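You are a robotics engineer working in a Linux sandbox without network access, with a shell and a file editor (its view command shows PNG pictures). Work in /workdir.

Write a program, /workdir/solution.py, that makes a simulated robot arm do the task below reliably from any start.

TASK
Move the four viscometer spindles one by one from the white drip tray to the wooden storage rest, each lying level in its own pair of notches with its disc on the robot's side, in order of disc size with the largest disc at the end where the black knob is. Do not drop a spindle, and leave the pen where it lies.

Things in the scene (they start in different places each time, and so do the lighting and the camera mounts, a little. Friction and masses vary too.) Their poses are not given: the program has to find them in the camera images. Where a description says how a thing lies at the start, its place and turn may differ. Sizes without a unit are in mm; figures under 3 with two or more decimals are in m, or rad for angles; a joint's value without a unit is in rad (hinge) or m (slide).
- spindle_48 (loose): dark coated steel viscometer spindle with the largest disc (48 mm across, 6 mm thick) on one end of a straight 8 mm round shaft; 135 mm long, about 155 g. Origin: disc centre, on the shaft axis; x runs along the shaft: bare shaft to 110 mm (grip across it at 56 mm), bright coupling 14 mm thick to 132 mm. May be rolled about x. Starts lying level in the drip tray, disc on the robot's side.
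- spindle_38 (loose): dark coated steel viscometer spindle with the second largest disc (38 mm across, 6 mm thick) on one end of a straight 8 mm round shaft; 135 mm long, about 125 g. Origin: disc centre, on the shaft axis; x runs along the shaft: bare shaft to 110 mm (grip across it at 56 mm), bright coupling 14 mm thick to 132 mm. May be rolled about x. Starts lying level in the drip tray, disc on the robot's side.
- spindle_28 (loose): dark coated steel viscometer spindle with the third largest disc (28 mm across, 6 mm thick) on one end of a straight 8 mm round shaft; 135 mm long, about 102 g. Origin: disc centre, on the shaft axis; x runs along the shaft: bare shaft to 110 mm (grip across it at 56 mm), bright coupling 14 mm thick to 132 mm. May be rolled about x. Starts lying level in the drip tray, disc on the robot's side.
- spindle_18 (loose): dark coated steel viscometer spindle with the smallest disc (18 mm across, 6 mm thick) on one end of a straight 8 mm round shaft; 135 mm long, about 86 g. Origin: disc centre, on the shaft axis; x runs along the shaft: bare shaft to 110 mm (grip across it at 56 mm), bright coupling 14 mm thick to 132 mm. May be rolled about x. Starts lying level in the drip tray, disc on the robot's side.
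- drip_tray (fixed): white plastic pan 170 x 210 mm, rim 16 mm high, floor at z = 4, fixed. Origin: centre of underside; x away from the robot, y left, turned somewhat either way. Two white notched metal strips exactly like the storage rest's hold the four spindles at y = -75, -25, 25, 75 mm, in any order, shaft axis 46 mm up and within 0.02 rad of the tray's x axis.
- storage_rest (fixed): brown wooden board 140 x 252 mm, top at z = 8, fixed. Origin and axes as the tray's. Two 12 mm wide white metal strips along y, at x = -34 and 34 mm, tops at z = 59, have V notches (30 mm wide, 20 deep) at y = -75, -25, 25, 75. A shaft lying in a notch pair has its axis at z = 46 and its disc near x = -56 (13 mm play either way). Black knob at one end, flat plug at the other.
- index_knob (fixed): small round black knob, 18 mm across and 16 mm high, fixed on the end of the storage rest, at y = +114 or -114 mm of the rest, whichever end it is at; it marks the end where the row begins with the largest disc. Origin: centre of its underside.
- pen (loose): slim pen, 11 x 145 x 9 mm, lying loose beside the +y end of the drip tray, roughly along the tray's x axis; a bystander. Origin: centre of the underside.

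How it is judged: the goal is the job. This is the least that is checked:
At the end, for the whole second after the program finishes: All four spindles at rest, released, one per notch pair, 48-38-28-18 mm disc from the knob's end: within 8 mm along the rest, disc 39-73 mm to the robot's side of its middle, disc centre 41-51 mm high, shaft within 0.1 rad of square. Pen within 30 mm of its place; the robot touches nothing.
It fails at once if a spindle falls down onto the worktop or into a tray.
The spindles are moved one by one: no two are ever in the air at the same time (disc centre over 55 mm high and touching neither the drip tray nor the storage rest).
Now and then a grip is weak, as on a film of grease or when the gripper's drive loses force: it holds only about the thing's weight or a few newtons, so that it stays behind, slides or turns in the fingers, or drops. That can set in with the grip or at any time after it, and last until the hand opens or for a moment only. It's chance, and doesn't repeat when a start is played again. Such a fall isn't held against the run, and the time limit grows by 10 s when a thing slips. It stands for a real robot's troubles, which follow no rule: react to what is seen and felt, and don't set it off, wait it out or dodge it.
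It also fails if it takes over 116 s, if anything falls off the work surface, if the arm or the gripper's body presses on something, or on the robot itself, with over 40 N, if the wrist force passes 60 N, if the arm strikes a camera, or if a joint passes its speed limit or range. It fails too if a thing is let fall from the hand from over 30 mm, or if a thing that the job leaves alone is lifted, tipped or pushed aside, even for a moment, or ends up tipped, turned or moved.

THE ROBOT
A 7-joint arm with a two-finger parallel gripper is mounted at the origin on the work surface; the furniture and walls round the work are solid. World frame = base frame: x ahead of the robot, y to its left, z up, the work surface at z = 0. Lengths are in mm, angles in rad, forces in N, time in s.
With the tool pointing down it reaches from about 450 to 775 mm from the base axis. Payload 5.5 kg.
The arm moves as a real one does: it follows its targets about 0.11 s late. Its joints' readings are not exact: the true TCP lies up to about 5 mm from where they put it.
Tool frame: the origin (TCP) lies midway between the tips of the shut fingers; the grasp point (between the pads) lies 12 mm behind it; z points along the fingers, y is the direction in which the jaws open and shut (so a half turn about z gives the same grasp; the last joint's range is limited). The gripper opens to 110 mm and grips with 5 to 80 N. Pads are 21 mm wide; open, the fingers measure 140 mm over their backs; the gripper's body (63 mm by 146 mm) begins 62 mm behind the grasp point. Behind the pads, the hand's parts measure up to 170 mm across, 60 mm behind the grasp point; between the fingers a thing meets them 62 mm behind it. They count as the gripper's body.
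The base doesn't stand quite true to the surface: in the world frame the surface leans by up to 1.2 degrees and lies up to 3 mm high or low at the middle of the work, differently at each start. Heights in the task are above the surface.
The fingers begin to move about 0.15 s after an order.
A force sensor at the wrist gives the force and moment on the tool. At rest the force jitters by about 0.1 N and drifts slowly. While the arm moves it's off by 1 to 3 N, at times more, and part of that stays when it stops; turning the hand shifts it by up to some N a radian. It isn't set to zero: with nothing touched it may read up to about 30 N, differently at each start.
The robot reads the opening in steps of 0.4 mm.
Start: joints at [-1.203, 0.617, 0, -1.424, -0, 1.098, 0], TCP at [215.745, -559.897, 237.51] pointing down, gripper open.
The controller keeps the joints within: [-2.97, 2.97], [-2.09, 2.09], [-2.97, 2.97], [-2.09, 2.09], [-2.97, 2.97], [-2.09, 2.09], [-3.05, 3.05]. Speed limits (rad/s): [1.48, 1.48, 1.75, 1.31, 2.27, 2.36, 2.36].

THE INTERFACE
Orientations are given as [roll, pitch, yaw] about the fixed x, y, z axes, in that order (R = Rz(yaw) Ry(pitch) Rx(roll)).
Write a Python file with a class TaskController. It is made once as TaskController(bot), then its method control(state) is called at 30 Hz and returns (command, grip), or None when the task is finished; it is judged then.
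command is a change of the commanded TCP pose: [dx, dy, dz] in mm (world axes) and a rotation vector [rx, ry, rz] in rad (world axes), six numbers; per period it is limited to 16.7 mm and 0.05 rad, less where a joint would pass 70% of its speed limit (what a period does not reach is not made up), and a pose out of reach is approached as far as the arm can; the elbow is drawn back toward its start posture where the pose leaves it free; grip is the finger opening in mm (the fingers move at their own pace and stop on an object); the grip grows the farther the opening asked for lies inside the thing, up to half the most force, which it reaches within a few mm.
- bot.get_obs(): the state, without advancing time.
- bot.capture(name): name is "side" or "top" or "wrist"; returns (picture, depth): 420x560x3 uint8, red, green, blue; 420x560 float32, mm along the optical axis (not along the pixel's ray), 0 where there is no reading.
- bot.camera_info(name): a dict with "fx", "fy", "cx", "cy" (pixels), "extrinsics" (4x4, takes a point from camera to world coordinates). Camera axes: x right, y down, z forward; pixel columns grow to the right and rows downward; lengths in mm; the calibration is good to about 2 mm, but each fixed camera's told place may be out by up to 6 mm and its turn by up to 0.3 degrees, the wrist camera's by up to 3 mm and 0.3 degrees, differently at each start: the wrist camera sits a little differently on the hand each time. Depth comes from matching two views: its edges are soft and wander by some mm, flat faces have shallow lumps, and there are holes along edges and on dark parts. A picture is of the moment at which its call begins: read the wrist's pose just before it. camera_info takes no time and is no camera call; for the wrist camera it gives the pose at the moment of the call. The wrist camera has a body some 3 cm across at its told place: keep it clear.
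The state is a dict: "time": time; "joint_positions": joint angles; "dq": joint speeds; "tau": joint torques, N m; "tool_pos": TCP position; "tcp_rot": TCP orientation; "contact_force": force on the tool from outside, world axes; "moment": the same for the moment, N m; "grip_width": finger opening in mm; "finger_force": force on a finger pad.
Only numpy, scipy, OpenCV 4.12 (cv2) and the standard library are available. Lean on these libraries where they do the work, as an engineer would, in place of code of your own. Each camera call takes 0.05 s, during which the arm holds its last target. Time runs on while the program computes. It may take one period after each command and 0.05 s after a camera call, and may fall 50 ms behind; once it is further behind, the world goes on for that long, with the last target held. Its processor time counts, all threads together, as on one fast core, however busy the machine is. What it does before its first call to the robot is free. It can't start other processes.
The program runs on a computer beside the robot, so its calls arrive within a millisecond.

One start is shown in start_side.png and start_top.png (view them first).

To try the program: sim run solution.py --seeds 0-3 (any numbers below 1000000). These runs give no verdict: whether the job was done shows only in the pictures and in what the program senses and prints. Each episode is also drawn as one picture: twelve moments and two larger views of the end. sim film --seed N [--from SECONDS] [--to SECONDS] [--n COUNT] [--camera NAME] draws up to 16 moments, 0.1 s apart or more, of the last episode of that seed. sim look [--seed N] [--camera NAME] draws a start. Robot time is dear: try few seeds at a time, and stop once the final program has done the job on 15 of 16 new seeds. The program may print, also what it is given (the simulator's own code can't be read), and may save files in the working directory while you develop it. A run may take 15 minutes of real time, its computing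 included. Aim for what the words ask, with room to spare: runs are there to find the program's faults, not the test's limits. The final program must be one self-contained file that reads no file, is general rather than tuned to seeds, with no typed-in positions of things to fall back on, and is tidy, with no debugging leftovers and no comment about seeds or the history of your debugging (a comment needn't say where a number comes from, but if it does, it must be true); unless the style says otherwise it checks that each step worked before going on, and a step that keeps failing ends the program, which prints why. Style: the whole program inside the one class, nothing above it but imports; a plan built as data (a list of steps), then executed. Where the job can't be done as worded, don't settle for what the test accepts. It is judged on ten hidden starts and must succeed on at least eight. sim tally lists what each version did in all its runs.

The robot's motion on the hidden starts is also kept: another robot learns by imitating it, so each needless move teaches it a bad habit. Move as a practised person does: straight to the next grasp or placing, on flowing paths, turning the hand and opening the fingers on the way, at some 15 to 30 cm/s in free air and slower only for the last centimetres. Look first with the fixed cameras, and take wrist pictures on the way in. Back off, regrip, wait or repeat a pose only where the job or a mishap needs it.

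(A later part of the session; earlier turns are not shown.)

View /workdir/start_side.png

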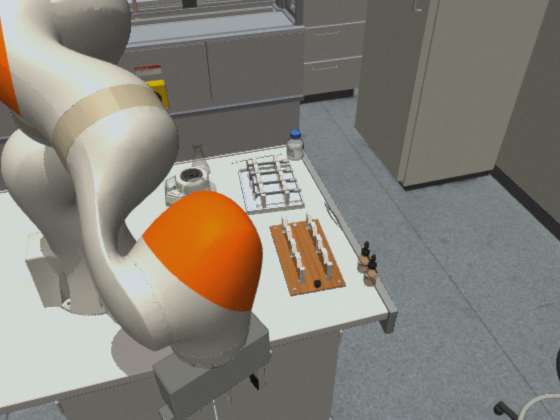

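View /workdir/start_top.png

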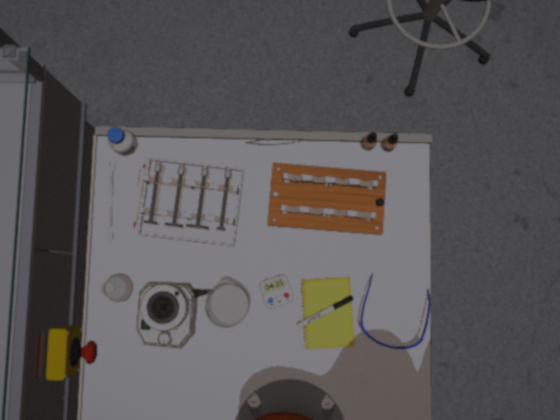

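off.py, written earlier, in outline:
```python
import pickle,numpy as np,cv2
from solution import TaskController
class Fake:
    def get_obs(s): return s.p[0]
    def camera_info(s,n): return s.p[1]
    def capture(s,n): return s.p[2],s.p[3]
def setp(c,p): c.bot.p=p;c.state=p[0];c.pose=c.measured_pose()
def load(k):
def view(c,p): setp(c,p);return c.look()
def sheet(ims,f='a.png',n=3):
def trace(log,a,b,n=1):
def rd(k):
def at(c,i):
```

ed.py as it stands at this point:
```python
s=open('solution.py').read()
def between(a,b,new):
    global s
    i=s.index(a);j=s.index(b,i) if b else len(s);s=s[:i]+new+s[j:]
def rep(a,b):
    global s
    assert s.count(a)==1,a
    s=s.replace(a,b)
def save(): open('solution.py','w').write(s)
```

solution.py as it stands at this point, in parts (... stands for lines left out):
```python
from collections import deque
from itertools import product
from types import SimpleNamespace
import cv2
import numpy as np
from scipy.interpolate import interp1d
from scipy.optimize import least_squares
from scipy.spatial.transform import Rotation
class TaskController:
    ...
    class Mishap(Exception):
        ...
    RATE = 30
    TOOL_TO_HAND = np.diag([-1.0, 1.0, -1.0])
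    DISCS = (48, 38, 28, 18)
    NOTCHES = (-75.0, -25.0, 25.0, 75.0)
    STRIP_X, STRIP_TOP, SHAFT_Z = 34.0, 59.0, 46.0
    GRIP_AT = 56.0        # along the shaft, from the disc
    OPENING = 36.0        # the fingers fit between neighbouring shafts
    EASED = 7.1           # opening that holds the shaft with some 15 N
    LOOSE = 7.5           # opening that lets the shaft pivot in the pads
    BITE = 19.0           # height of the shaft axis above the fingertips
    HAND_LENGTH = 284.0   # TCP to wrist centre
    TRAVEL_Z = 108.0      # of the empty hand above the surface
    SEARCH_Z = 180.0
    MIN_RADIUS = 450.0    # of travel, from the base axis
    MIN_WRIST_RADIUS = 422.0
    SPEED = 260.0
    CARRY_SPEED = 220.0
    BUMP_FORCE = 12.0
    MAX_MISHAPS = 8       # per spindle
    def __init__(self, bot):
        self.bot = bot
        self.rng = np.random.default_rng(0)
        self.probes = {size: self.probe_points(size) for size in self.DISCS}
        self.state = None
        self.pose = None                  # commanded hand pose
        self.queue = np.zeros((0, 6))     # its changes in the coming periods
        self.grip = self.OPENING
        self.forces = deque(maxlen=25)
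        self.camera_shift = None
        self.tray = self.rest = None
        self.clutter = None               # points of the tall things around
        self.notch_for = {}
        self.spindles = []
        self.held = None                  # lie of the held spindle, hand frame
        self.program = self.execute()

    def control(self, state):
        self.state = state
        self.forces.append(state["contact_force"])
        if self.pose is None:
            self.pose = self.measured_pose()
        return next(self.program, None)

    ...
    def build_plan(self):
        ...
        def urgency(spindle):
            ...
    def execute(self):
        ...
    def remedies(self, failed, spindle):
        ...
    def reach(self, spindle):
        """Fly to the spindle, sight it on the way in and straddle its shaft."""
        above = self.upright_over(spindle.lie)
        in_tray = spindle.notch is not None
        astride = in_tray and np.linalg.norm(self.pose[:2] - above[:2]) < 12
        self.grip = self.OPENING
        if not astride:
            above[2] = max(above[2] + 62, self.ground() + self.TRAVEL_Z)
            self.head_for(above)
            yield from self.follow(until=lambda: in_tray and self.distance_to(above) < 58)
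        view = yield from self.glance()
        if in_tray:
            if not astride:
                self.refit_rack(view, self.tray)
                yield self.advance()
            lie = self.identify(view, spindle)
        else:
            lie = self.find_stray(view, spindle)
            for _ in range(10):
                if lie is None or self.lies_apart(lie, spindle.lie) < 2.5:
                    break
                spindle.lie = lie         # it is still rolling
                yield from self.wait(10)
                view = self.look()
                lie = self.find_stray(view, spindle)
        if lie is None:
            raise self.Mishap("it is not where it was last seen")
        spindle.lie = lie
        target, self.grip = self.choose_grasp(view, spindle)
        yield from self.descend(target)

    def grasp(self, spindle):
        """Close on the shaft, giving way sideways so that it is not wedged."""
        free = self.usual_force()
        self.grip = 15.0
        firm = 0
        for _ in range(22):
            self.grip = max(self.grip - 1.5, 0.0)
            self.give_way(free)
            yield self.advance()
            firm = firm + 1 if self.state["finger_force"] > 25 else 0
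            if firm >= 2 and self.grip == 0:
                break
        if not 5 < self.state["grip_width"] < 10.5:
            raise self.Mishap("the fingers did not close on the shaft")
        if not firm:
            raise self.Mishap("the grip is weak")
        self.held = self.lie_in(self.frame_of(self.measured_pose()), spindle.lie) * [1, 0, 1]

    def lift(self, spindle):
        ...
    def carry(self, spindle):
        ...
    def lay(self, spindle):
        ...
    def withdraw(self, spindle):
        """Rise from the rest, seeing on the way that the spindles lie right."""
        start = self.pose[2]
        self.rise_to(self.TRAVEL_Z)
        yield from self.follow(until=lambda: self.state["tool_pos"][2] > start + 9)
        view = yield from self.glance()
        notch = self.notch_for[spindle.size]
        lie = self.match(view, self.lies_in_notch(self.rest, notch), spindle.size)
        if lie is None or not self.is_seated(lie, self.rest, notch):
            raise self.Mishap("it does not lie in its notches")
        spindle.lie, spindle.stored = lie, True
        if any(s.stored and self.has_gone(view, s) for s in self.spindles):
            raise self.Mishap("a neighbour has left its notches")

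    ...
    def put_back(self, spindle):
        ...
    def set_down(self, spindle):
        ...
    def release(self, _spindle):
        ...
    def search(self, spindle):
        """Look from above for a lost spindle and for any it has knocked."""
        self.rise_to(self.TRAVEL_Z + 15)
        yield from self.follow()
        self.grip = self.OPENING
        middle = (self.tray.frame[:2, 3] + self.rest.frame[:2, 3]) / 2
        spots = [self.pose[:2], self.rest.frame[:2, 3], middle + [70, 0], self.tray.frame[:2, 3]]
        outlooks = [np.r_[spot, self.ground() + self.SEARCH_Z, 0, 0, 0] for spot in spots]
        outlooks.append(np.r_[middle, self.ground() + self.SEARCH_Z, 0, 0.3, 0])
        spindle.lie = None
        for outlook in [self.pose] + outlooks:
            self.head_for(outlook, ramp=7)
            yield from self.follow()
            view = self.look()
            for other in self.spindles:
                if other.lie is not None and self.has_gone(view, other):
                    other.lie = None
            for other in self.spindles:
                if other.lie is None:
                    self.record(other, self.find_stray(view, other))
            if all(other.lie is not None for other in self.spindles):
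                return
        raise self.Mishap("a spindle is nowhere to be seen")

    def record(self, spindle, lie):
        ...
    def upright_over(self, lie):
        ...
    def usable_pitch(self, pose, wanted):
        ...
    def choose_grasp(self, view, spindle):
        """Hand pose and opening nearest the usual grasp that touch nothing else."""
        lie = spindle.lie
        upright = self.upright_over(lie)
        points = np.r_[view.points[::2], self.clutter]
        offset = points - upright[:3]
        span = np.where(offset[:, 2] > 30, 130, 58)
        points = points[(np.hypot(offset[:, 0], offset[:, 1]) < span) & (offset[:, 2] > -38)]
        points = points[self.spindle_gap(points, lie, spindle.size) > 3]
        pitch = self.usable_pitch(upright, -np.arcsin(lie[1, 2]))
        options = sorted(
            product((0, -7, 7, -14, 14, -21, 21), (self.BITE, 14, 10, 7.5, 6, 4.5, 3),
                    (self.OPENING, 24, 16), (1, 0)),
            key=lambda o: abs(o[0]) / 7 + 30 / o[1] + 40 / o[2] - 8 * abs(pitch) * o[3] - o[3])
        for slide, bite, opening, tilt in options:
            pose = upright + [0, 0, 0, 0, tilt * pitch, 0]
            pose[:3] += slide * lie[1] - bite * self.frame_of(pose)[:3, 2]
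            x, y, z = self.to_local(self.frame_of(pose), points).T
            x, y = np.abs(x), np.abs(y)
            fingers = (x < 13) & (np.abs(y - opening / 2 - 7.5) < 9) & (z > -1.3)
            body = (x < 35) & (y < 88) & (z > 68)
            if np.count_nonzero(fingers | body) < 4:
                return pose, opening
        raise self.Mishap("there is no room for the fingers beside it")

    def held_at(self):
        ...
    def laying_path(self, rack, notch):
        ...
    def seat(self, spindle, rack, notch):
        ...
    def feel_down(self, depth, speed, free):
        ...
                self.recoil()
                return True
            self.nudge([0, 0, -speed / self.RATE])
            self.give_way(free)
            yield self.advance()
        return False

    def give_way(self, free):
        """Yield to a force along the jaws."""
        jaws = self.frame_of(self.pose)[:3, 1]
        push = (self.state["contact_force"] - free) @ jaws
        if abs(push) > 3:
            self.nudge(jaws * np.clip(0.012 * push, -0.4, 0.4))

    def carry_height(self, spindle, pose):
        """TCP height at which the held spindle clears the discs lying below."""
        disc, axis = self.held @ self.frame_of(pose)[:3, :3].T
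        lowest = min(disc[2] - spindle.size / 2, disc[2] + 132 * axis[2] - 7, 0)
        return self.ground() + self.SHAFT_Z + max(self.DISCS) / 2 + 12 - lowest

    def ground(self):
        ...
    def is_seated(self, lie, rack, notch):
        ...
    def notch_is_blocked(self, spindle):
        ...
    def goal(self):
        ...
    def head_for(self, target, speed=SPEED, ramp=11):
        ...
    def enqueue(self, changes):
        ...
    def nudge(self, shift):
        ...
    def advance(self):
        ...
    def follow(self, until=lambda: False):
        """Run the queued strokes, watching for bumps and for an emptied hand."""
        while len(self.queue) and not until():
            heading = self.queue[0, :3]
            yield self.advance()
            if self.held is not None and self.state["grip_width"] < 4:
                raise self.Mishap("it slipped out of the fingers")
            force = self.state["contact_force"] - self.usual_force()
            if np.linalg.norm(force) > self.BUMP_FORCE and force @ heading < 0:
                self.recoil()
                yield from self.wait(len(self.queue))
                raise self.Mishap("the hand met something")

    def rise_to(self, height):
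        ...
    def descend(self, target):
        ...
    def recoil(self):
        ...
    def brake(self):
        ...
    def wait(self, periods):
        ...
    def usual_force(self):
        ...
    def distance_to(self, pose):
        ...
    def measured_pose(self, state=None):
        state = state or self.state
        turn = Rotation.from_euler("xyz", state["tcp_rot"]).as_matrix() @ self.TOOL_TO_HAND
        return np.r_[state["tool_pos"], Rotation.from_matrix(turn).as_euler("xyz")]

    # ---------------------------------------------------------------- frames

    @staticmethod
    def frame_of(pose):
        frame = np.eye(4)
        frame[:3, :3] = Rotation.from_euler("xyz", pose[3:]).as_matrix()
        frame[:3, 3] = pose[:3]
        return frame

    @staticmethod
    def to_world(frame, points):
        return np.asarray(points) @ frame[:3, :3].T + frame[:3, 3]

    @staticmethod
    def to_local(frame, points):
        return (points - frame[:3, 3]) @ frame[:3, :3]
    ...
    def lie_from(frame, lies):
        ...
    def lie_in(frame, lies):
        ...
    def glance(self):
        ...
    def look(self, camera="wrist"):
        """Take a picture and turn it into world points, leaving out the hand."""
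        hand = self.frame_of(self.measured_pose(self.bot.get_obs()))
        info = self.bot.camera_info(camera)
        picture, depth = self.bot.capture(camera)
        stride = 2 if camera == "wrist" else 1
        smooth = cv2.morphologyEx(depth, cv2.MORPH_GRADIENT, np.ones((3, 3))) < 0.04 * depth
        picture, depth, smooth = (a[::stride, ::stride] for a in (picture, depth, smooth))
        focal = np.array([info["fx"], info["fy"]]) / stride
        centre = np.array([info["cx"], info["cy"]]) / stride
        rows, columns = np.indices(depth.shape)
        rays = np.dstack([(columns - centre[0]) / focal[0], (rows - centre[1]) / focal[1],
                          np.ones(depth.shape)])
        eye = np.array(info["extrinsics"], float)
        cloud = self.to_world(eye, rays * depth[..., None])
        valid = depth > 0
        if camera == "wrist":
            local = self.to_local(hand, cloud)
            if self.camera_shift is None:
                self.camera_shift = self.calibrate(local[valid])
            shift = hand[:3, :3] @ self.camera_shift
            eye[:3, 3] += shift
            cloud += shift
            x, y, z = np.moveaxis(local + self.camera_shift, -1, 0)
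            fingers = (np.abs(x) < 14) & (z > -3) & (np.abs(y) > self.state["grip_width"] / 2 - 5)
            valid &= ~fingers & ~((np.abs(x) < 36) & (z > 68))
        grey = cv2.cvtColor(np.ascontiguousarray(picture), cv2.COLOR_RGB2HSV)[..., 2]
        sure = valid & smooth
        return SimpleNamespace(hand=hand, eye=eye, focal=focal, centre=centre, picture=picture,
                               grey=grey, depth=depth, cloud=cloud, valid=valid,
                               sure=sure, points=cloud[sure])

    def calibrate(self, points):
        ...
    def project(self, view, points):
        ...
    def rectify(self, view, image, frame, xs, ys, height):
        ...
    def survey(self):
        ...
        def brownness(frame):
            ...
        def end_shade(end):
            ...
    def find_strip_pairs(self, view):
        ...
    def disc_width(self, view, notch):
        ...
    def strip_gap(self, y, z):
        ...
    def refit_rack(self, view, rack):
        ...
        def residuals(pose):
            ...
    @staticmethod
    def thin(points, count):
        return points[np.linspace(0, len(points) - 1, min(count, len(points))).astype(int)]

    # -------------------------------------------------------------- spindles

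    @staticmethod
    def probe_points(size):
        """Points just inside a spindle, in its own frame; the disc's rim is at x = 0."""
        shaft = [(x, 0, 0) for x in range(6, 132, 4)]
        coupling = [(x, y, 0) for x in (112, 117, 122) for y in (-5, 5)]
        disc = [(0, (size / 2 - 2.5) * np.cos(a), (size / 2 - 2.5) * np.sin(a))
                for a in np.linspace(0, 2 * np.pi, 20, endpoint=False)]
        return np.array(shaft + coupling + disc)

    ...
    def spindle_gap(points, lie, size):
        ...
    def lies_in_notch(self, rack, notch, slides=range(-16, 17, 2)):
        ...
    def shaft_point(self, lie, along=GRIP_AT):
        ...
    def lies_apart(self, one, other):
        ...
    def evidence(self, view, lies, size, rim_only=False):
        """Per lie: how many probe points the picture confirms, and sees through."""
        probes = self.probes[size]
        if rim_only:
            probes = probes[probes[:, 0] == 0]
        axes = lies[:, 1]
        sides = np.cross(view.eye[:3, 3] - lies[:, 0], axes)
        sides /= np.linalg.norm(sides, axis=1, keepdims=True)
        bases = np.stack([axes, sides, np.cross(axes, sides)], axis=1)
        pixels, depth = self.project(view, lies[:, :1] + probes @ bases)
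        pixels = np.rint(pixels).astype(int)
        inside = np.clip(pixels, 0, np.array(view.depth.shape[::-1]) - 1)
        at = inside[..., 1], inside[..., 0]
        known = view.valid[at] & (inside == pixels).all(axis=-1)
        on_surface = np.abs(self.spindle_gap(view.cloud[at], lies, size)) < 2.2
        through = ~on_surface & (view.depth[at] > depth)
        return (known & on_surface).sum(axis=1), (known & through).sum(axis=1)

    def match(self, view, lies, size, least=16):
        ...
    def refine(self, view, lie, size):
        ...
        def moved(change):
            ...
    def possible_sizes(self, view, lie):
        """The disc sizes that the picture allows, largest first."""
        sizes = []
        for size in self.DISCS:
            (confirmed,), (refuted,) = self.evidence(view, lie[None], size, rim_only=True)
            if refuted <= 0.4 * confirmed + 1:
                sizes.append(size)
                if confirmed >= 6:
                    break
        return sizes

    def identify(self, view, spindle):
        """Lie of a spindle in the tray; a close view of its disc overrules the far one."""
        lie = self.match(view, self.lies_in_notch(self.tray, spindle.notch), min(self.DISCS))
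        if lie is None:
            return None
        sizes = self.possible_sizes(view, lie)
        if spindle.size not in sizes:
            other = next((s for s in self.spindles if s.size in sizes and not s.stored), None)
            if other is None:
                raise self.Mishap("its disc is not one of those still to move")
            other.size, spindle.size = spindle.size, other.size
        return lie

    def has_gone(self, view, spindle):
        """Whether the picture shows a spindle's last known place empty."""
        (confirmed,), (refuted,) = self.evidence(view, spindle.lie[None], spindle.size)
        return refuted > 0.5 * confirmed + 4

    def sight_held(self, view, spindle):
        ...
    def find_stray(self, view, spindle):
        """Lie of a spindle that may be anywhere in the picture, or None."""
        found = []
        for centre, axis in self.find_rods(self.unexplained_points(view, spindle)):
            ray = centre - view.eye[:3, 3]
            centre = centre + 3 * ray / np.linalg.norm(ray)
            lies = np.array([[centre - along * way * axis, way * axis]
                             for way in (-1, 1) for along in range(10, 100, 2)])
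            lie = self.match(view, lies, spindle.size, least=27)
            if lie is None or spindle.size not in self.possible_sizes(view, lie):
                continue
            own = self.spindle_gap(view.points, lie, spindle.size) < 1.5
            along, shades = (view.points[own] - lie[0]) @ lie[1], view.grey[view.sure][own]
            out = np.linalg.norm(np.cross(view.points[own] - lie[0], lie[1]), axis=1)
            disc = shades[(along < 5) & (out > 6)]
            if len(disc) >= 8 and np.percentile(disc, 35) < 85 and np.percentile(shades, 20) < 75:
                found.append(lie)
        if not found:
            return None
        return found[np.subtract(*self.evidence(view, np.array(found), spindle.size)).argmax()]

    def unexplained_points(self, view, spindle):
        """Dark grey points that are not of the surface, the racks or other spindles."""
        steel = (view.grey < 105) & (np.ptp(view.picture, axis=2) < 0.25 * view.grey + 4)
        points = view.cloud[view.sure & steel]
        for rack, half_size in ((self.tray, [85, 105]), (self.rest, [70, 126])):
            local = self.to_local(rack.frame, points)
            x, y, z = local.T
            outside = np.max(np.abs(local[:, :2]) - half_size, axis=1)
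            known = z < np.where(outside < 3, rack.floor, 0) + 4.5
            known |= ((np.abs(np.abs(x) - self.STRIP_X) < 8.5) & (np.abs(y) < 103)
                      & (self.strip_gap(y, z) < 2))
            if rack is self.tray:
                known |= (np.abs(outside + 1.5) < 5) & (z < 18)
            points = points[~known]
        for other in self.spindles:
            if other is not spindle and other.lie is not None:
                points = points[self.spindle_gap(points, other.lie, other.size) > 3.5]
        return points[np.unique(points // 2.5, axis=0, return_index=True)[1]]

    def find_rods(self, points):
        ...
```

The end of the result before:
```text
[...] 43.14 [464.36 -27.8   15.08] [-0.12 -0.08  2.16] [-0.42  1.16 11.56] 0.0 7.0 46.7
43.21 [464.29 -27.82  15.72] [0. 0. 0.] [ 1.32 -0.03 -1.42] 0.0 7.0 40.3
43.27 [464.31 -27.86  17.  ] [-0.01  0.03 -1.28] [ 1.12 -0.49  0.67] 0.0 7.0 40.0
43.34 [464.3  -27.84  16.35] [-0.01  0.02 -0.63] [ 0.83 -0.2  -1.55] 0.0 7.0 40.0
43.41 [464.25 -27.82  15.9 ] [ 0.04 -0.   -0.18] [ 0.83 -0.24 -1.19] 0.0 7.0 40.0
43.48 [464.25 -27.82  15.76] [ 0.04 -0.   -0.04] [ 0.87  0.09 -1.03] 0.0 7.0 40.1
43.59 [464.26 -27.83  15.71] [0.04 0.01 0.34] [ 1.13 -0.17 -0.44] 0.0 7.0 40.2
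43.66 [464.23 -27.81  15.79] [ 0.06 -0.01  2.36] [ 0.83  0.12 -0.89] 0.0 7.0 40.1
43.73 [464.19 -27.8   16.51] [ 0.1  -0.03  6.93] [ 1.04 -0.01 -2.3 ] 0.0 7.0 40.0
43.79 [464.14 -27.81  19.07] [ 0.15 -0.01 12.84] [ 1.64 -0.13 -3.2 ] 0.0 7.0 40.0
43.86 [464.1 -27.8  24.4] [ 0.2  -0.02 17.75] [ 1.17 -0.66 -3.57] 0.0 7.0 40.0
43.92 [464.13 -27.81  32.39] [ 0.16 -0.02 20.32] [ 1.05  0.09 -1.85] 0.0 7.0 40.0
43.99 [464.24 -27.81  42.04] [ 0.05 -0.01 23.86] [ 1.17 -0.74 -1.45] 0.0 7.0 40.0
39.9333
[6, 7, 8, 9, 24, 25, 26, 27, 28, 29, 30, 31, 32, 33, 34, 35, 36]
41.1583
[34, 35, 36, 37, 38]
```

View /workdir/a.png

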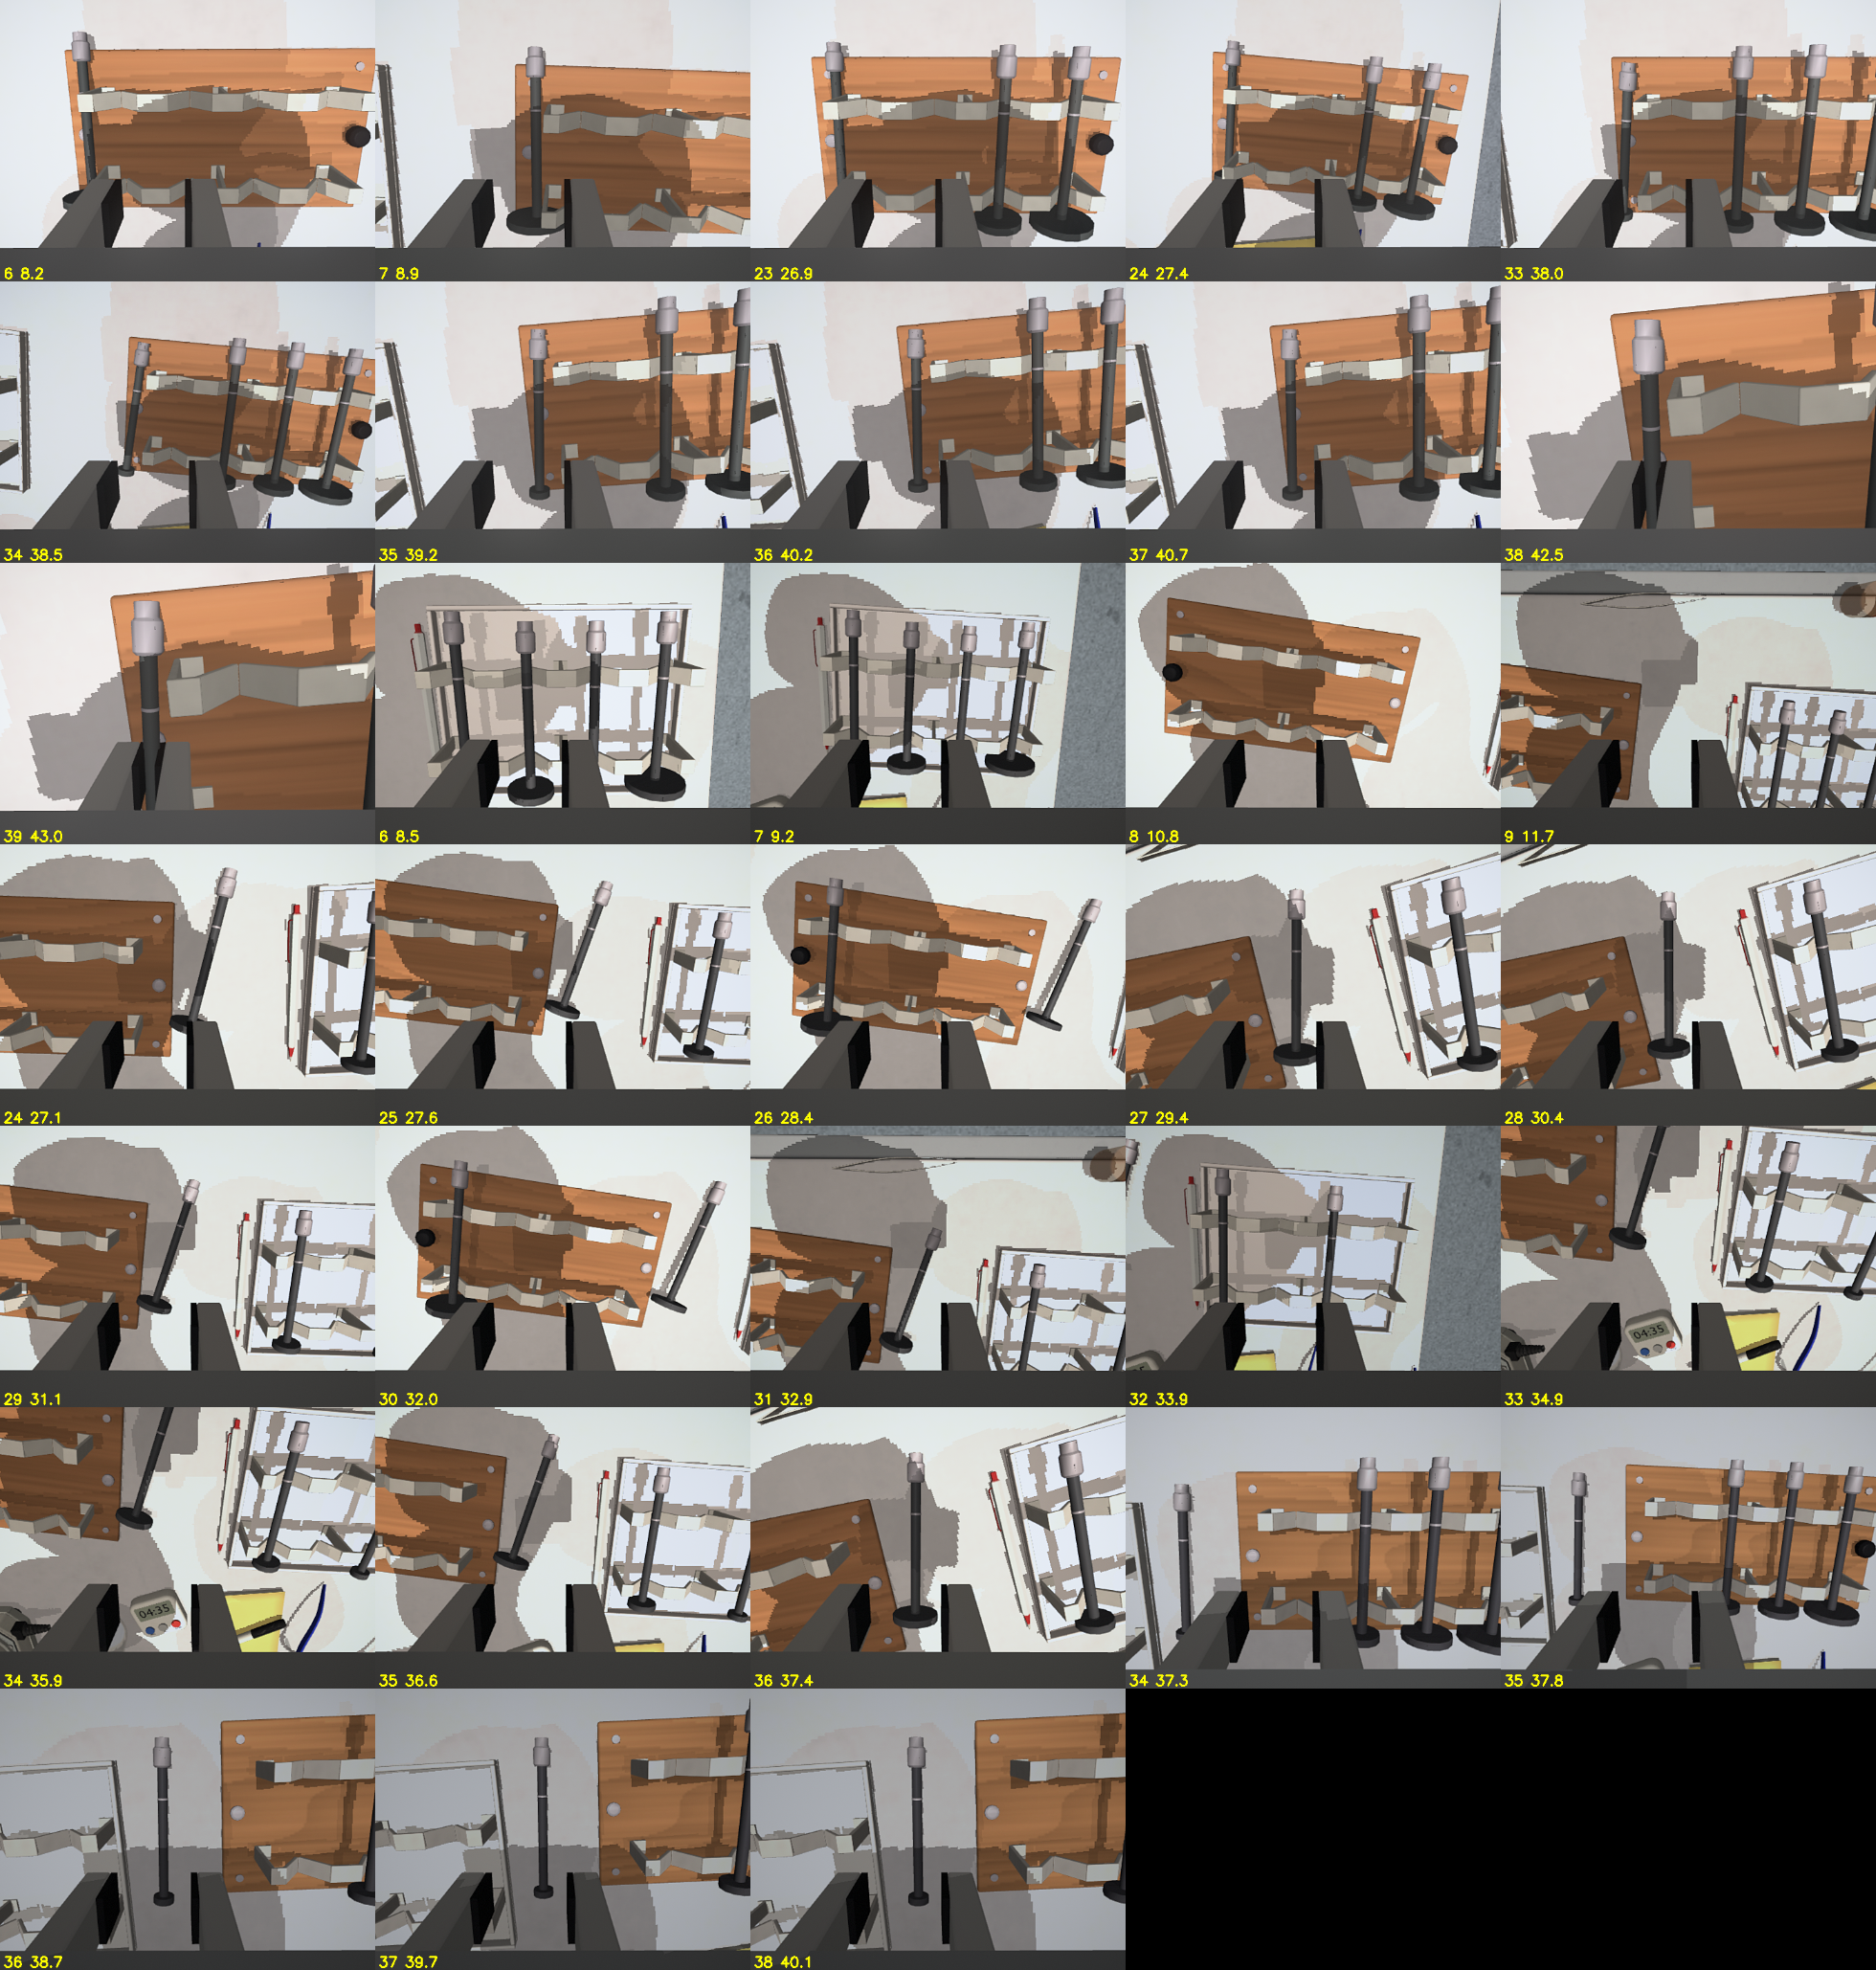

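```bash
cd /workdir; cat > t3.py <<'E'
from off import *
for k,w in ((345729,[(18,[33,34,35,36,37]),(48,[6,7]),(28,[23,24])]),(304696,[(48,[6,7]),(38,range(24,37))]),(331785,[(18,range(34,39))])):
    c,log,pics=load(k);v=view(c,pics[1]);c.refit_rack(v,c.tray)
    p=min(pics[2:],key=lambda p:np.linalg.norm(p[0]['tool_pos']-c.rest.frame[:3,3]-[0,0,90]));c.refit_rack(view(c,p),c.rest)
    for s in c.spindles:s.lie=None
    for z,I in w:
      s=[s for s in c.spindles if s.size==z][0]
      for i in I:
        v=view(c,pics[i]);R=[];o=TaskController.refine
        c.refine=lambda *a:(R.append(o(c,*a)),R[-1])[1]
        l=c.find_stray(v,s)
        if not R: print(k,i,'no rods');continue
        b=l if l is not None else max(R,key=lambda l:np.subtract(*c.evidence(v,l[None],z)))
        print(k,i,z,l is not None,b.ravel(),np.ravel(c.evidence(v,b[None],z)),c.possible_sizes(v,b),*[np.ravel(c.evidence(v,b[None],q,True)) for q in c.DISCS])
E
python3 t3.py
```

```text
345729 33 18 True [ 406.49 -150.45   56.36   -0.1    -0.99   -0.09] [27  3] [18] [4 5] [5 6] [8 9] [15  2]
345729 34 18 True [408.73 -15.48  19.48   0.98  -0.19  -0.03] [55  0] [18] [6 6] [6 7] [8 5] [18  0]
345729 35 18 True [409.66 -15.54  19.68   0.98  -0.19  -0.03] [58  0] [18] [ 6 10] [ 6 13] [13  7] [20  0]
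345729 36 18 True [409.48 -15.41  19.46   0.98  -0.19  -0.03] [58  0] [18] [ 6 10] [ 6 13] [12  8] [20  0]
345729 37 18 True [409.72 -15.28  19.72   0.98  -0.19  -0.03] [58  0] [18] [ 5 10] [ 6 13] [12  8] [20  0]
345729 6 48 True [424.78 -33.57  34.55   0.99  -0.07  -0.16] [34  0] [48, 38, 28, 18] [5 0] [2 0] [0 0] [0 0]
345729 7 48 True [425.44 -34.19  34.44   0.99  -0.06  -0.15] [50  0] [48] [12  0] [8 0] [6 0] [6 0]
345729 23 28 False [ 399.24 -212.32   50.45    0.99   -0.1    -0.02] [53  0] [48] [17  0] [18  0] [15  0] [16  0]
345729 24 28 False [ 398.96 -212.18   50.      0.99   -0.11   -0.01] [54  0] [48] [20  0] [13  0] [16  0] [14  0]
304696 6 48 True [ 399.99 -231.18   39.57    1.     -0.08   -0.  ] [54  0] [48] [16  0] [11  0] [15  0] [15  0]
304696 7 48 True [ 399.47 -231.78   39.52    1.     -0.07    0.  ] [56  0] [48] [18  0] [11  0] [13  0] [11  0]
304696 24 38 True [417.43 -82.17  42.2    1.    -0.07   0.01] [30  2] [38] [4 3] [7 2] [8 2] [16  1]
304696 25 38 True [448.66  50.27  17.15   0.93  -0.35  -0.1 ] [57  0] [38] [12  6] [19  0] [7 0] [5 0]
304696 26 38 True [449.02  50.04  17.14   0.93  -0.34  -0.1 ] [54  0] [38] [ 8 11] [16  0] [4 0] [0 0]
304696 27 38 False [448.82  50.46  17.16   0.93  -0.34  -0.1 ] [55  0] [48] [11  4] [17  0] [14  0] [8 0]
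304696 28 38 False [448.82  50.84  16.91   0.93  -0.35  -0.1 ] [55  0] [48] [12  5] [18  0] [12  0] [11  0]
304696 29 38 False [448.65  50.5   17.02   0.93  -0.35  -0.1 ] [58  0] [48] [16  4] [20  0] [10  0] [9 0]
304696 30 38 True [448.64  50.16  17.34   0.93  -0.34  -0.1 ] [57  0] [38] [12  7] [20  0] [6 0] [1 0]
304696 31 38 False [448.23  51.32  17.01   0.93  -0.36  -0.1 ] [55  0] [38] [12  7] [17  0] [17  0] [15  0]
304696 32 38 False [499.81 -87.5   42.39  -1.     0.06  -0.01] [36  0] [48] [16  2] [17  0] [14  3] [7 6]
304696 33 38 False [447.6   50.    17.08   0.93  -0.34  -0.1 ] [46  0] [48] [16  4] [20  0] [11  0] [11  0]
304696 34 38 False [447.69  50.02  17.36   0.93  -0.34  -0.1 ] [46  0] [48] [14  5] [20  0] [13  0] [11  0]
304696 35 38 True [448.55  49.47  16.91   0.93  -0.34  -0.1 ] [56  0] [38] [ 8 10] [18  0] [9 0] [8 0]
304696 36 38 False [448.76  50.82  17.09   0.93  -0.35  -0.1 ] [56  0] [48] [12  3] [18  0] [12  0] [10  0]
331785 34 18 True [417.23  98.02  10.97   0.99  -0.1   -0.03] [42  0] [18] [4 5] [3 6] [5 4] [4 0]
331785 35 18 True [417.01 100.95   9.59   0.99  -0.13  -0.02] [49  1] [18] [6 5] [6 5] [7 5] [14  1]
331785 36 18 False [418.36  97.67  10.84   0.99  -0.1   -0.03] [52  0] [28] [11  9] [11  8] [15  2] [15  0]
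331785 37 18 False [416.5   98.25  11.13   0.99  -0.1   -0.03] [58  0] [28] [8 8] [ 8 11] [14  4] [20  0]
331785 38 18 False [416.84  98.3   10.97   0.99  -0.1   -0.03] [53  0] [28] [10  7] [ 9 10] [15  3] [16  0]
```

```bash
cd /workdir; cat > e4.py <<'E'
from ed import *
rep('''        self.forces.append(state["contact_force"])
''','''        if self.tray is None or state["tool_pos"][2] > self.ground() + self.STRIP_TOP:
            self.forces.append(state["contact_force"])
''')
rep("self.forces = deque(maxlen=25)","self.forces = deque(maxlen=25)    # recent readings in free air")
rep('''            if np.linalg.norm(force) > self.BUMP_FORCE and force @ heading < 0:
''','''            against = force @ heading < -0.3 * np.linalg.norm(force) * np.linalg.norm(heading)
            if against and np.linalg.norm(force) > self.BUMP_FORCE:
''')
between("    def give_way","    def carry_height",'''    def give_way(self, free, upward=False):
        """Yield to a force along the jaws and, if asked, to one from below."""
        force = self.state["contact_force"] - free
        jaws = self.frame_of(self.pose)[:3, 1]
        if abs(force @ jaws) > 3:
            self.nudge(jaws * np.clip(0.012 * force @ jaws, -0.4, 0.4))
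        if upward and force[2] > 6:
            self.nudge([0, 0, min(0.008 * force[2], 0.3)])

''')
rep('''        self.grip = 15.0
        firm = 0
        for _ in range(22):
            self.grip = max(self.grip - 1.5, 0.0)
            self.give_way(free)
''','''        pace = 0.6 if spindle.notch is None else 1.5
        self.grip = 15.0
        firm = 0
        for _ in range(int(self.grip / pace) + 12):
            self.grip = max(self.grip - pace, 0.0)
            self.give_way(free, upward=True)
''')
rep('''        sure = valid & smooth
''','''        steel = (grey < 105) & (saturation / 255 * grey < 0.25 * grey + 4)
        sure = valid & smooth
''')
rep("grey = cv2.cvtColor(np.ascontiguousarray(picture), cv2.COLOR_RGB2HSV)[..., 2]","_, saturation, grey = cv2.split(cv2.cvtColor(picture.copy(), cv2.COLOR_RGB2HSV))")
rep("sure=sure, points","steel=steel, sure=sure, points")
rep('''        steel = (view.grey < 105) & (np.ptp(view.picture, axis=2) < 0.25 * view.grey + 4)
        points = view.cloud[view.sure & steel]''','''        points = view.cloud[view.sure & view.steel]''')
rep('''        return (known & on_surface).sum''','''        if rim_only:
            through |= on_surface & ~view.steel[at]
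            on_surface &= view.grey[at] < 80
        return (known & on_surface).sum''')
rep('''            if lie is None or spindle.size not in self.possible_sizes(view, lie):
                continue
''','''            if lie is None:
                continue
            sizes = self.possible_sizes(view, lie)
            rival = any(s.lie is None and s.size in sizes for s in self.spindles)
            if not any(abs(size - spindle.size) <= (0 if rival else 10) for size in sizes):
                continue
''')
rep('''                    other.lie = None
''','''                    other.lie = self.find_in_notch(view, other)
''')
rep('''        notch = self.notch_for[spindle.size]
        lie = self.match(view, self.lies_in_notch(self.rest, notch), spindle.size)
        if lie is None or not self.is_seated(lie, self.rest, notch):
            raise self.Mishap("it does not lie in its notches")
''','''        lie = self.find_in_notch(view, spindle)
        if lie is None:
            raise self.Mishap("it does not lie in its notches")
''')
rep('''    def has_gone''','''    def find_in_notch(self, view, spindle):
        """Lie of a spindle if it is seated in its own notches, else None."""
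        rack, notch = self.tray, spindle.notch
        if notch is None:
            rack, notch = self.rest, self.notch_for[spindle.size]
        lie = self.match(view, self.lies_in_notch(rack, notch), spindle.size)
        return lie if lie is not None and self.is_seated(lie, rack, notch) else None

    def has_gone''')
rep("fingers = (x < 13) & (np.abs(y - opening / 2 - 7.5) < 9) & (z > -1.3)","fingers = (x < 13) & (y > 5) & (y < opening / 2 + 16.5) & (z > -1.5)")
rep("points = np.r_[view.points[::2], self.clutter]","points = np.r_[view.points, self.clutter]")
rep("np.count_nonzero(fingers | body) < 4","np.count_nonzero(fingers | body) < 8")
save()
E
python3 e4.py; cat >> t3.py <<'E'
        if l is not None and np.linalg.norm((c.shaft_point(l)-c.pose[:3])[:2])<20:
            s.lie=l
            try: g,o=c.choose_grasp(v,s);print('      grasp',g,o,c.lie_in(c.frame_of(g),l)[0])
            except Exception as e: print('     ',e)
            s.lie=None
E
python3 t3.py
```

```text
345729 33 18 True [ 406.49 -150.45   56.36   -0.1    -0.99   -0.09] [27  3] [18] [3 6] [4 7] [ 7 10] [15  2]
345729 34 18 True [408.73 -15.48  19.48   0.98  -0.19  -0.03] [55  0] [18] [ 0 11] [ 0 12] [4 7] [12  0]
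345729 35 18 True [409.66 -15.54  19.68   0.98  -0.19  -0.03] [58  0] [18] [ 1 15] [ 1 17] [10  9] [20  0]
      grasp [464.53 -26.22  15.14   0.     0.03  -0.19] 36.0 [-56.   0.   3.]
345729 36 18 True [409.48 -15.41  19.46   0.98  -0.19  -0.03] [58  0] [18] [ 1 15] [ 1 18] [10 10] [20  0]
      grasp [464.35 -26.07  14.96   0.     0.03  -0.19] 36.0 [-56.  -0.   3.]
345729 37 18 True [409.72 -15.28  19.72   0.98  -0.19  -0.03] [58  0] [18] [ 1 14] [ 1 18] [10 10] [20  0]
      grasp [464.57 -26.02  15.13   0.     0.03  -0.19] 36.0 [-56.  -0.   3.]
345729 6 48 True [424.78 -33.57  34.55   0.99  -0.07  -0.16] [34  0] [48, 38, 28, 18] [3 0] [2 0] [0 0] [0 0]
345729 7 48 True [425.44 -34.19  34.44   0.99  -0.06  -0.15] [50  0] [48] [12  0] [8 0] [6 0] [6 0]
      grasp [479.14 -37.54  15.96   0.     0.15  -0.06] 36.0 [-56.   0.  10.]
345729 23 28 False [ 399.24 -212.32   50.45    0.99   -0.1    -0.02] [53  0] [48] [16  0] [18  0] [15  0] [16  0]
345729 24 28 False [ 398.96 -212.18   50.      0.99   -0.11   -0.01] [54  0] [48] [18  0] [13  0] [16  0] [14  0]
304696 6 48 True [ 399.99 -231.18   39.57    1.     -0.08   -0.  ] [54  0] [48] [13  0] [11  0] [14  0] [15  0]
304696 7 48 True [ 399.47 -231.78   39.52    1.     -0.07    0.  ] [56  0] [48] [18  0] [11  0] [13  0] [11  0]
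304696 24 38 True [417.43 -82.17  42.2    1.    -0.07   0.01] [30  2] [38] [3 3] [6 3] [8 2] [15  1]
304696 25 38 True [448.66  50.27  17.15   0.93  -0.35  -0.1 ] [57  0] [38] [7 9] [15  0] [7 0] [5 0]
304696 26 38 True [448.43  50.    17.52   0.94  -0.34  -0.1 ] [54  0] [38] [ 6 13] [10  0] [3 0] [0 0]
304696 27 38 False [448.82  50.46  17.16   0.93  -0.34  -0.1 ] [55  0] [48] [10  5] [17  0] [14  0] [8 0]
304696 28 38 True [448.82  50.84  16.91   0.93  -0.35  -0.1 ] [55  0] [38] [11  7] [18  0] [12  0] [11  0]
      grasp [500.31  31.61   3.85   0.     0.1   -0.36] 16 [-56.   -0.    7.5]
304696 29 38 True [448.65  50.5   17.02   0.93  -0.35  -0.1 ] [58  0] [38] [12  8] [20  0] [10  0] [9 0]
      grasp [500.14  31.33   3.83   0.     0.1   -0.36] 16 [-56.   -0.    7.5]
304696 30 38 True [448.64  50.16  17.34   0.93  -0.34  -0.1 ] [57  0] [38] [10  8] [15  0] [6 0] [1 0]
304696 31 38 True [448.18  51.17  17.02   0.93  -0.35  -0.1 ] [55  0] [38] [10  9] [16  0] [16  0] [15  0]
304696 32 38 False [499.81 -87.5   42.39  -1.     0.06  -0.01] [36  0] [] [ 2 14] [ 2 12] [ 3 12] [6 7]
304696 33 38 True [447.68  50.15  17.09   0.93  -0.34  -0.1 ] [46  0] [38] [11  9] [20  0] [12  0] [11  0]
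304696 34 38 True [447.67  49.92  17.15   0.94  -0.34  -0.1 ] [46  0] [38] [10  9] [20  0] [13  0] [13  0]
304696 35 38 True [448.55  49.47  16.91   0.93  -0.34  -0.1 ] [56  0] [38] [ 7 11] [18  0] [9 0] [8 0]
304696 36 38 False [448.76  50.82  17.09   0.93  -0.35  -0.1 ] [56  0] [48] [10  5] [18  0] [12  0] [10  0]
331785 34 18 True [417.23  98.02  10.97   0.99  -0.1   -0.03] [42  0] [18] [1 8] [1 8] [4 5] [4 0]
331785 35 18 True [417.01 100.95   9.59   0.99  -0.13  -0.02] [49  1] [18] [1 9] [1 9] [3 9] [14  1]
331785 36 18 True [418.36  97.67  10.84   0.99  -0.1   -0.03] [52  0] [18] [ 1 19] [ 2 16] [8 9] [15  0]
      grasp [473.92  92.23   4.61   0.     0.03  -0.1 ] 24 [-56.    0.    4.5]
331785 37 18 True [417.1   98.09  10.89   0.99  -0.1   -0.03] [58  0] [18] [ 1 15] [ 1 18] [9 9] [20  0]
      grasp [465.7   93.25   4.89   0.     0.03  -0.1 ] 24 [-49.   -0.    4.5]
331785 38 18 True [416.84  98.3   10.97   0.99  -0.1   -0.03] [53  0] [18] [ 1 15] [ 1 18] [9 8] [16  0]
      grasp [465.43  93.38   4.99   0.     0.03  -0.1 ] 24 [-49.   -0.    4.5]
```

```bash
cd /workdir; cat > e5.py <<'E'
from ed import *
rep('''        probes = self.probes[size]
        if rim_only:
            probes = probes[probes[:, 0] == 0]
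''','''        probes = self.probe_points(size, rim_only)
''')
rep("        self.probes = {size: self.probe_points(size) for size in self.DISCS}\n","")
between("    def probe_points","    @staticmethod\n    def spindle_gap",'''    def probe_points(size, rim_only):
        """Points just inside a spindle, or only at the two sides of its disc.

        They are in the spindle's frame, turned so that y lies across the view.
        """
        angles = np.linspace(0, 2 * np.pi, 20, endpoint=False)
        if rim_only:
            angles = np.add.outer([0, np.pi], np.linspace(-0.5, 0.5, 7)).ravel()
        rim = (size / 2 - 2.5) * np.c_[np.zeros_like(angles), np.cos(angles), np.sin(angles)]
        shaft = [(x, 0, 0) for x in range(6, 132, 4)]
        coupling = [(x, y, 0) for x in (112, 117, 122) for y in (-5, 5)]
        return rim if rim_only else np.vstack([shaft, coupling, rim])

''')
rep("refuted <= 0.4 * confirmed + 1","refuted <= 0.6 * confirmed + 1")
rep("if confirmed >= 6","if confirmed >= 4")
rep("(x < 13) & (y > 5) & (y < opening / 2 + 16.5) & (z > -1.5)","(x < 13) & (y > 9) & (y < opening / 2 + 16.5) & (z > -1.3)")
rep("30 / o[1] + 40 / o[2]","45 / o[1] + 50 / o[2]")
save()
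E
python3 e5.py; python3 t3.py | cut -c1-20,65-170;python3 t3.py | grep grasp; rm d/r_*.txt; (cat solution.py dev_tail.py inj.py; echo "SALT=0;NUM=3") > dev.py; sim run dev.py --seeds 7-10
```

```text
345729 33 18 True [ 09] [27  3] [48, 18] [0 1] [0 3] [1 9] [8 3]
345729 34 18 True [45  0] [18] [0 6] [0 6] [0 7] [10  0]
345729 35 18 True [48  0] [18] [0 9] [ 0 14] [ 0 14] [14  0]
      grasp [464.49 6.    0.    4.5]
345729 36 18 True [48  0] [18] [0 8] [ 0 13] [ 0 14] [14  0]
      grasp [464.31 6.   -0.    4.5]
345729 37 18 True [48  0] [18] [0 7] [ 0 14] [ 0 14] [14  0]
      grasp [464.53 6.   -0.    4.5]
345729 6 48 True [42  0] [48] [4 0] [5 0] [0 0] [0 0]
345729 7 48 True [42  0] [48] [7 0] [6 0] [5 0] [4 0]
      grasp [479.14 6.   0.  10.]
345729 23 28 False [.02] [53  0] [48] [10  0] [14  0] [14  0] [14  0]
345729 24 28 False [.01] [54  0] [48] [12  0] [12  0] [13  0] [13  0]
304696 6 48 True [ 3 ] [54  0] [48] [11  0] [10  0] [13  0] [13  0]
304696 7 48 True [ 3 ] [56  0] [48] [11  0] [11  0] [11  0] [11  0]
304696 24 38 True [40  2] [38, 28, 18] [0 3] [0 0] [0 0] [7 1]
304696 25 38 True [47  0] [38] [ 1 12] [14  0] [5 0] [0 0]
304696 26 38 True [44  0] [38] [ 2 11] [9 0] [0 0] [0 0]
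304696 27 38 True [45  0] [38] [0 6] [8 0] [13  0] [2 0]
      grasp [493.59    0.  10.]
304696 28 38 True [45  0] [38] [1 8] [12  0] [9 0] [10  0]
      grasp [493.55    0.  10.]
304696 29 38 True [48  0] [38] [ 1 14] [14  0] [8 0] [5 0]
      grasp [500.14    -0.    7.5]
304696 30 38 True [47  0] [38] [ 2 10] [9 0] [1 0] [0 0]
304696 31 38 True [45  0] [38] [ 0 14] [13  0] [14  0] [11  0]
304696 32 38 False [36  0] [] [ 0 10] [0 6] [0 9] [0 5]
304696 33 38 True [46  0] [38] [ 1 13] [14  0] [8 0] [9 0]
304696 34 38 True [46  0] [38] [ 1 12] [14  0] [12  0] [11  0]
304696 35 38 True [46  0] [38] [ 3 11] [11  0] [7 0] [3 0]
304696 36 38 True [46  0] [38] [0 8] [14  0] [11  0] [7 0]
      grasp [493.46    0.  10.]
331785 34 18 True [42  0] [18] [0 7] [0 7] [0 7] [2 0]
331785 35 18 True [49  1] [18] [0 7] [0 7] [0 7] [5 2]
331785 36 18 True [42  0] [18] [ 0 12] [ 0 13] [ 0 14] [7 0]
      grasp [473.92     0.    4.5]
331785 37 18 True [48  0] [18] [0 8] [ 0 14] [ 0 14] [14  0]
      grasp [472.66     0.    4.5]
331785 38 18 True [43  0] [18] [0 8] [ 0 13] [ 0 14] [9 0]
      grasp [472.4      0.    4.5]
      grasp [464.49 -26.22  13.65   0.     0.03  -0.19] 36.0 [-56.    0.    4.5]
      grasp [464.31 -26.07  13.46   0.     0.03  -0.19] 36.0 [-56.   -0.    4.5]
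      grasp [464.53 -26.01  13.63   0.     0.03  -0.19] 36.0 [-56.   -0.    4.5]
      grasp [479.14 -37.54  15.96   0.     0.15  -0.06] 36.0 [-56.   0.  10.]
      grasp [493.59  34.03   2.1    0.     0.1   -0.35] 16 [-49.   0.  10.]
      grasp [493.55  34.14   2.06   0.     0.1   -0.36] 16 [-49.   0.  10.]
      grasp [500.14  31.33   3.83   0.     0.1   -0.36] 24 [-56.   -0.    7.5]
      grasp [493.46  34.14   2.14   0.     0.1   -0.36] 16 [-49.   0.  10.]
      grasp [473.92  92.23   4.61   0.     0.03  -0.1 ] 24 [-56.    0.    4.5]
      grasp [472.66  92.56   4.68   0.     0.03  -0.1 ] 24 [-56.    0.    4.5]
      grasp [472.4   92.68   4.77   0.     0.03  -0.1 ] 24 [-56.    0.    4.5]
seed 7: ran (39.38 s, 0.17 s of it while the program computed)
  peaks (forces smoothed over 0.04 s; joint_speed as a share of its limit): {'wrist_N': 29.76, 'joint_speed': 0.41}
  printed:
    INJECT 48 6.1
    6.8 s, lay, 48 mm spindle: the hand met something.
    INJECT 38 11.7
    12.1 s, carry, 38 mm spindle: it cannot be seen in the fingers.
    INJECT 18 30.8
    31.3 s, carry, 18 mm spindle: it cannot be seen in the fingers.
    All four spindles lie in the storage rest.
    d/r_316164
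seed 8: ran (61.16 s, 0.17 s of it while the program computed)
  peaks (forces smoothed over 0.04 s; joint_speed as a share of its limit): {'wrist_N': 27.55, 'joint_speed': 0.56}
  printed:
    5.3 s, lift, 48 mm spindle: the grip has gone weak.
    INJECT 48 8.4
    8.7 s, carry, 48 mm spindle: it cannot be seen in the fingers.
    INJECT 28 26.2
    26.7 s, carry, 28 mm spindle: it slipped out of the fingers.
    INJECT 18 38.7
    39.1 s, carry, 18 mm spindle: it slipped out of the fingers.
    45.3 s, lay, 18 mm spindle: the hand met something.
    57.2 s, lay, 18 mm spindle: the hand met something.
    All four spindles lie in the storage rest.
    d/r_312653
seed 9: ran (38.14 s, 0.33 s of it while the program computed)
  peaks (forces smoothed over 0.04 s; joint_speed as a share of its limit): {'wrist_N': 8.67, 'joint_speed': 0.51}
  printed:
    INJECT 38 11.5
    12.0 s, carry, 38 mm spindle: it cannot be seen in the fingers.
    INJECT 28 22.9
    23.4 s, carry, 28 mm spindle: it cannot be seen in the fingers.
    26.1 s, reach, 28 mm spindle: there is no room for the fingers beside it.
    27.6 s, reach, 28 mm spindle: there is no room for the fingers beside it.
    29.0 s, reach, 28 mm spindle: there is no room for the fingers beside it.
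    30.6 s, reach, 28 mm spindle: there is no room for the fingers beside it.
    32.0 s, reach, 28 mm spindle: there is no room for the fingers beside it.
    33.5 s, reach, 28 mm spindle: there is no room for the fingers beside it.
    35.0 s, reach, 28 mm spindle: there is no room for the fingers beside it.
    36.5 s, reach, 28 mm spindle: there is no room for the fingers beside it.
    Stopping: the 28 mm spindle keeps failing: there is no room for the fingers beside it.
    d/r_320408
seed 10: ran (45.81 s, 0.21 s of it while the program computed)
  peaks (forces smoothed over 0.04 s; joint_speed as a share of its limit): {'wrist_N': 4.87, 'joint_speed': 0.61}
  printed:
    INJECT 48 5.8
    6.1 s, carry, 48 mm spindle: it has sagged in the fingers.
    17.5 s, lift, 38 mm spindle: the grip has gone weak.
    INJECT 38 20.0
    20.5 s, carry, 38 mm spindle: it slipped out of the fingers.
    INJECT 28 31.4
    31.8 s, carry, 28 mm spindle: it cannot be seen in the fingers.
    33.9 s, reach, 28 mm spindle: there is no room for the fingers beside it.
    35.3 s, reach, 28 mm spindle: there is no room for the fingers beside it.
    36.9 s, reach, 28 mm spindle: there is no room for the fingers beside it.
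    38.3 s, reach, 28 mm spindle: there is no room for the fingers beside it.
    39.8 s, reach, 28 mm spindle: there is no room for the fingers beside it.
    41.3 s, reach, 28 mm spindle: there is no room for the fingers beside it.
    42.7 s, reach, 28 mm spindle: there is no room for the fingers beside it.
    44.2 s, reach, 28 mm spindle: there is no room for the fingers beside it.
    Stopping: the 28 mm spindle keeps failing: there is no room for the fingers beside it.
    d/r_335731
seed 7 drawn, picture: /workdir/pics/film_22_7.png
seed 8 drawn, picture: /workdir/pics/film_22_8.png
seed 9 drawn, picture: /workdir/pics/film_22_9.png
seed 10 drawn, picture: /workdir/pics/film_22_10.png
4 run
```

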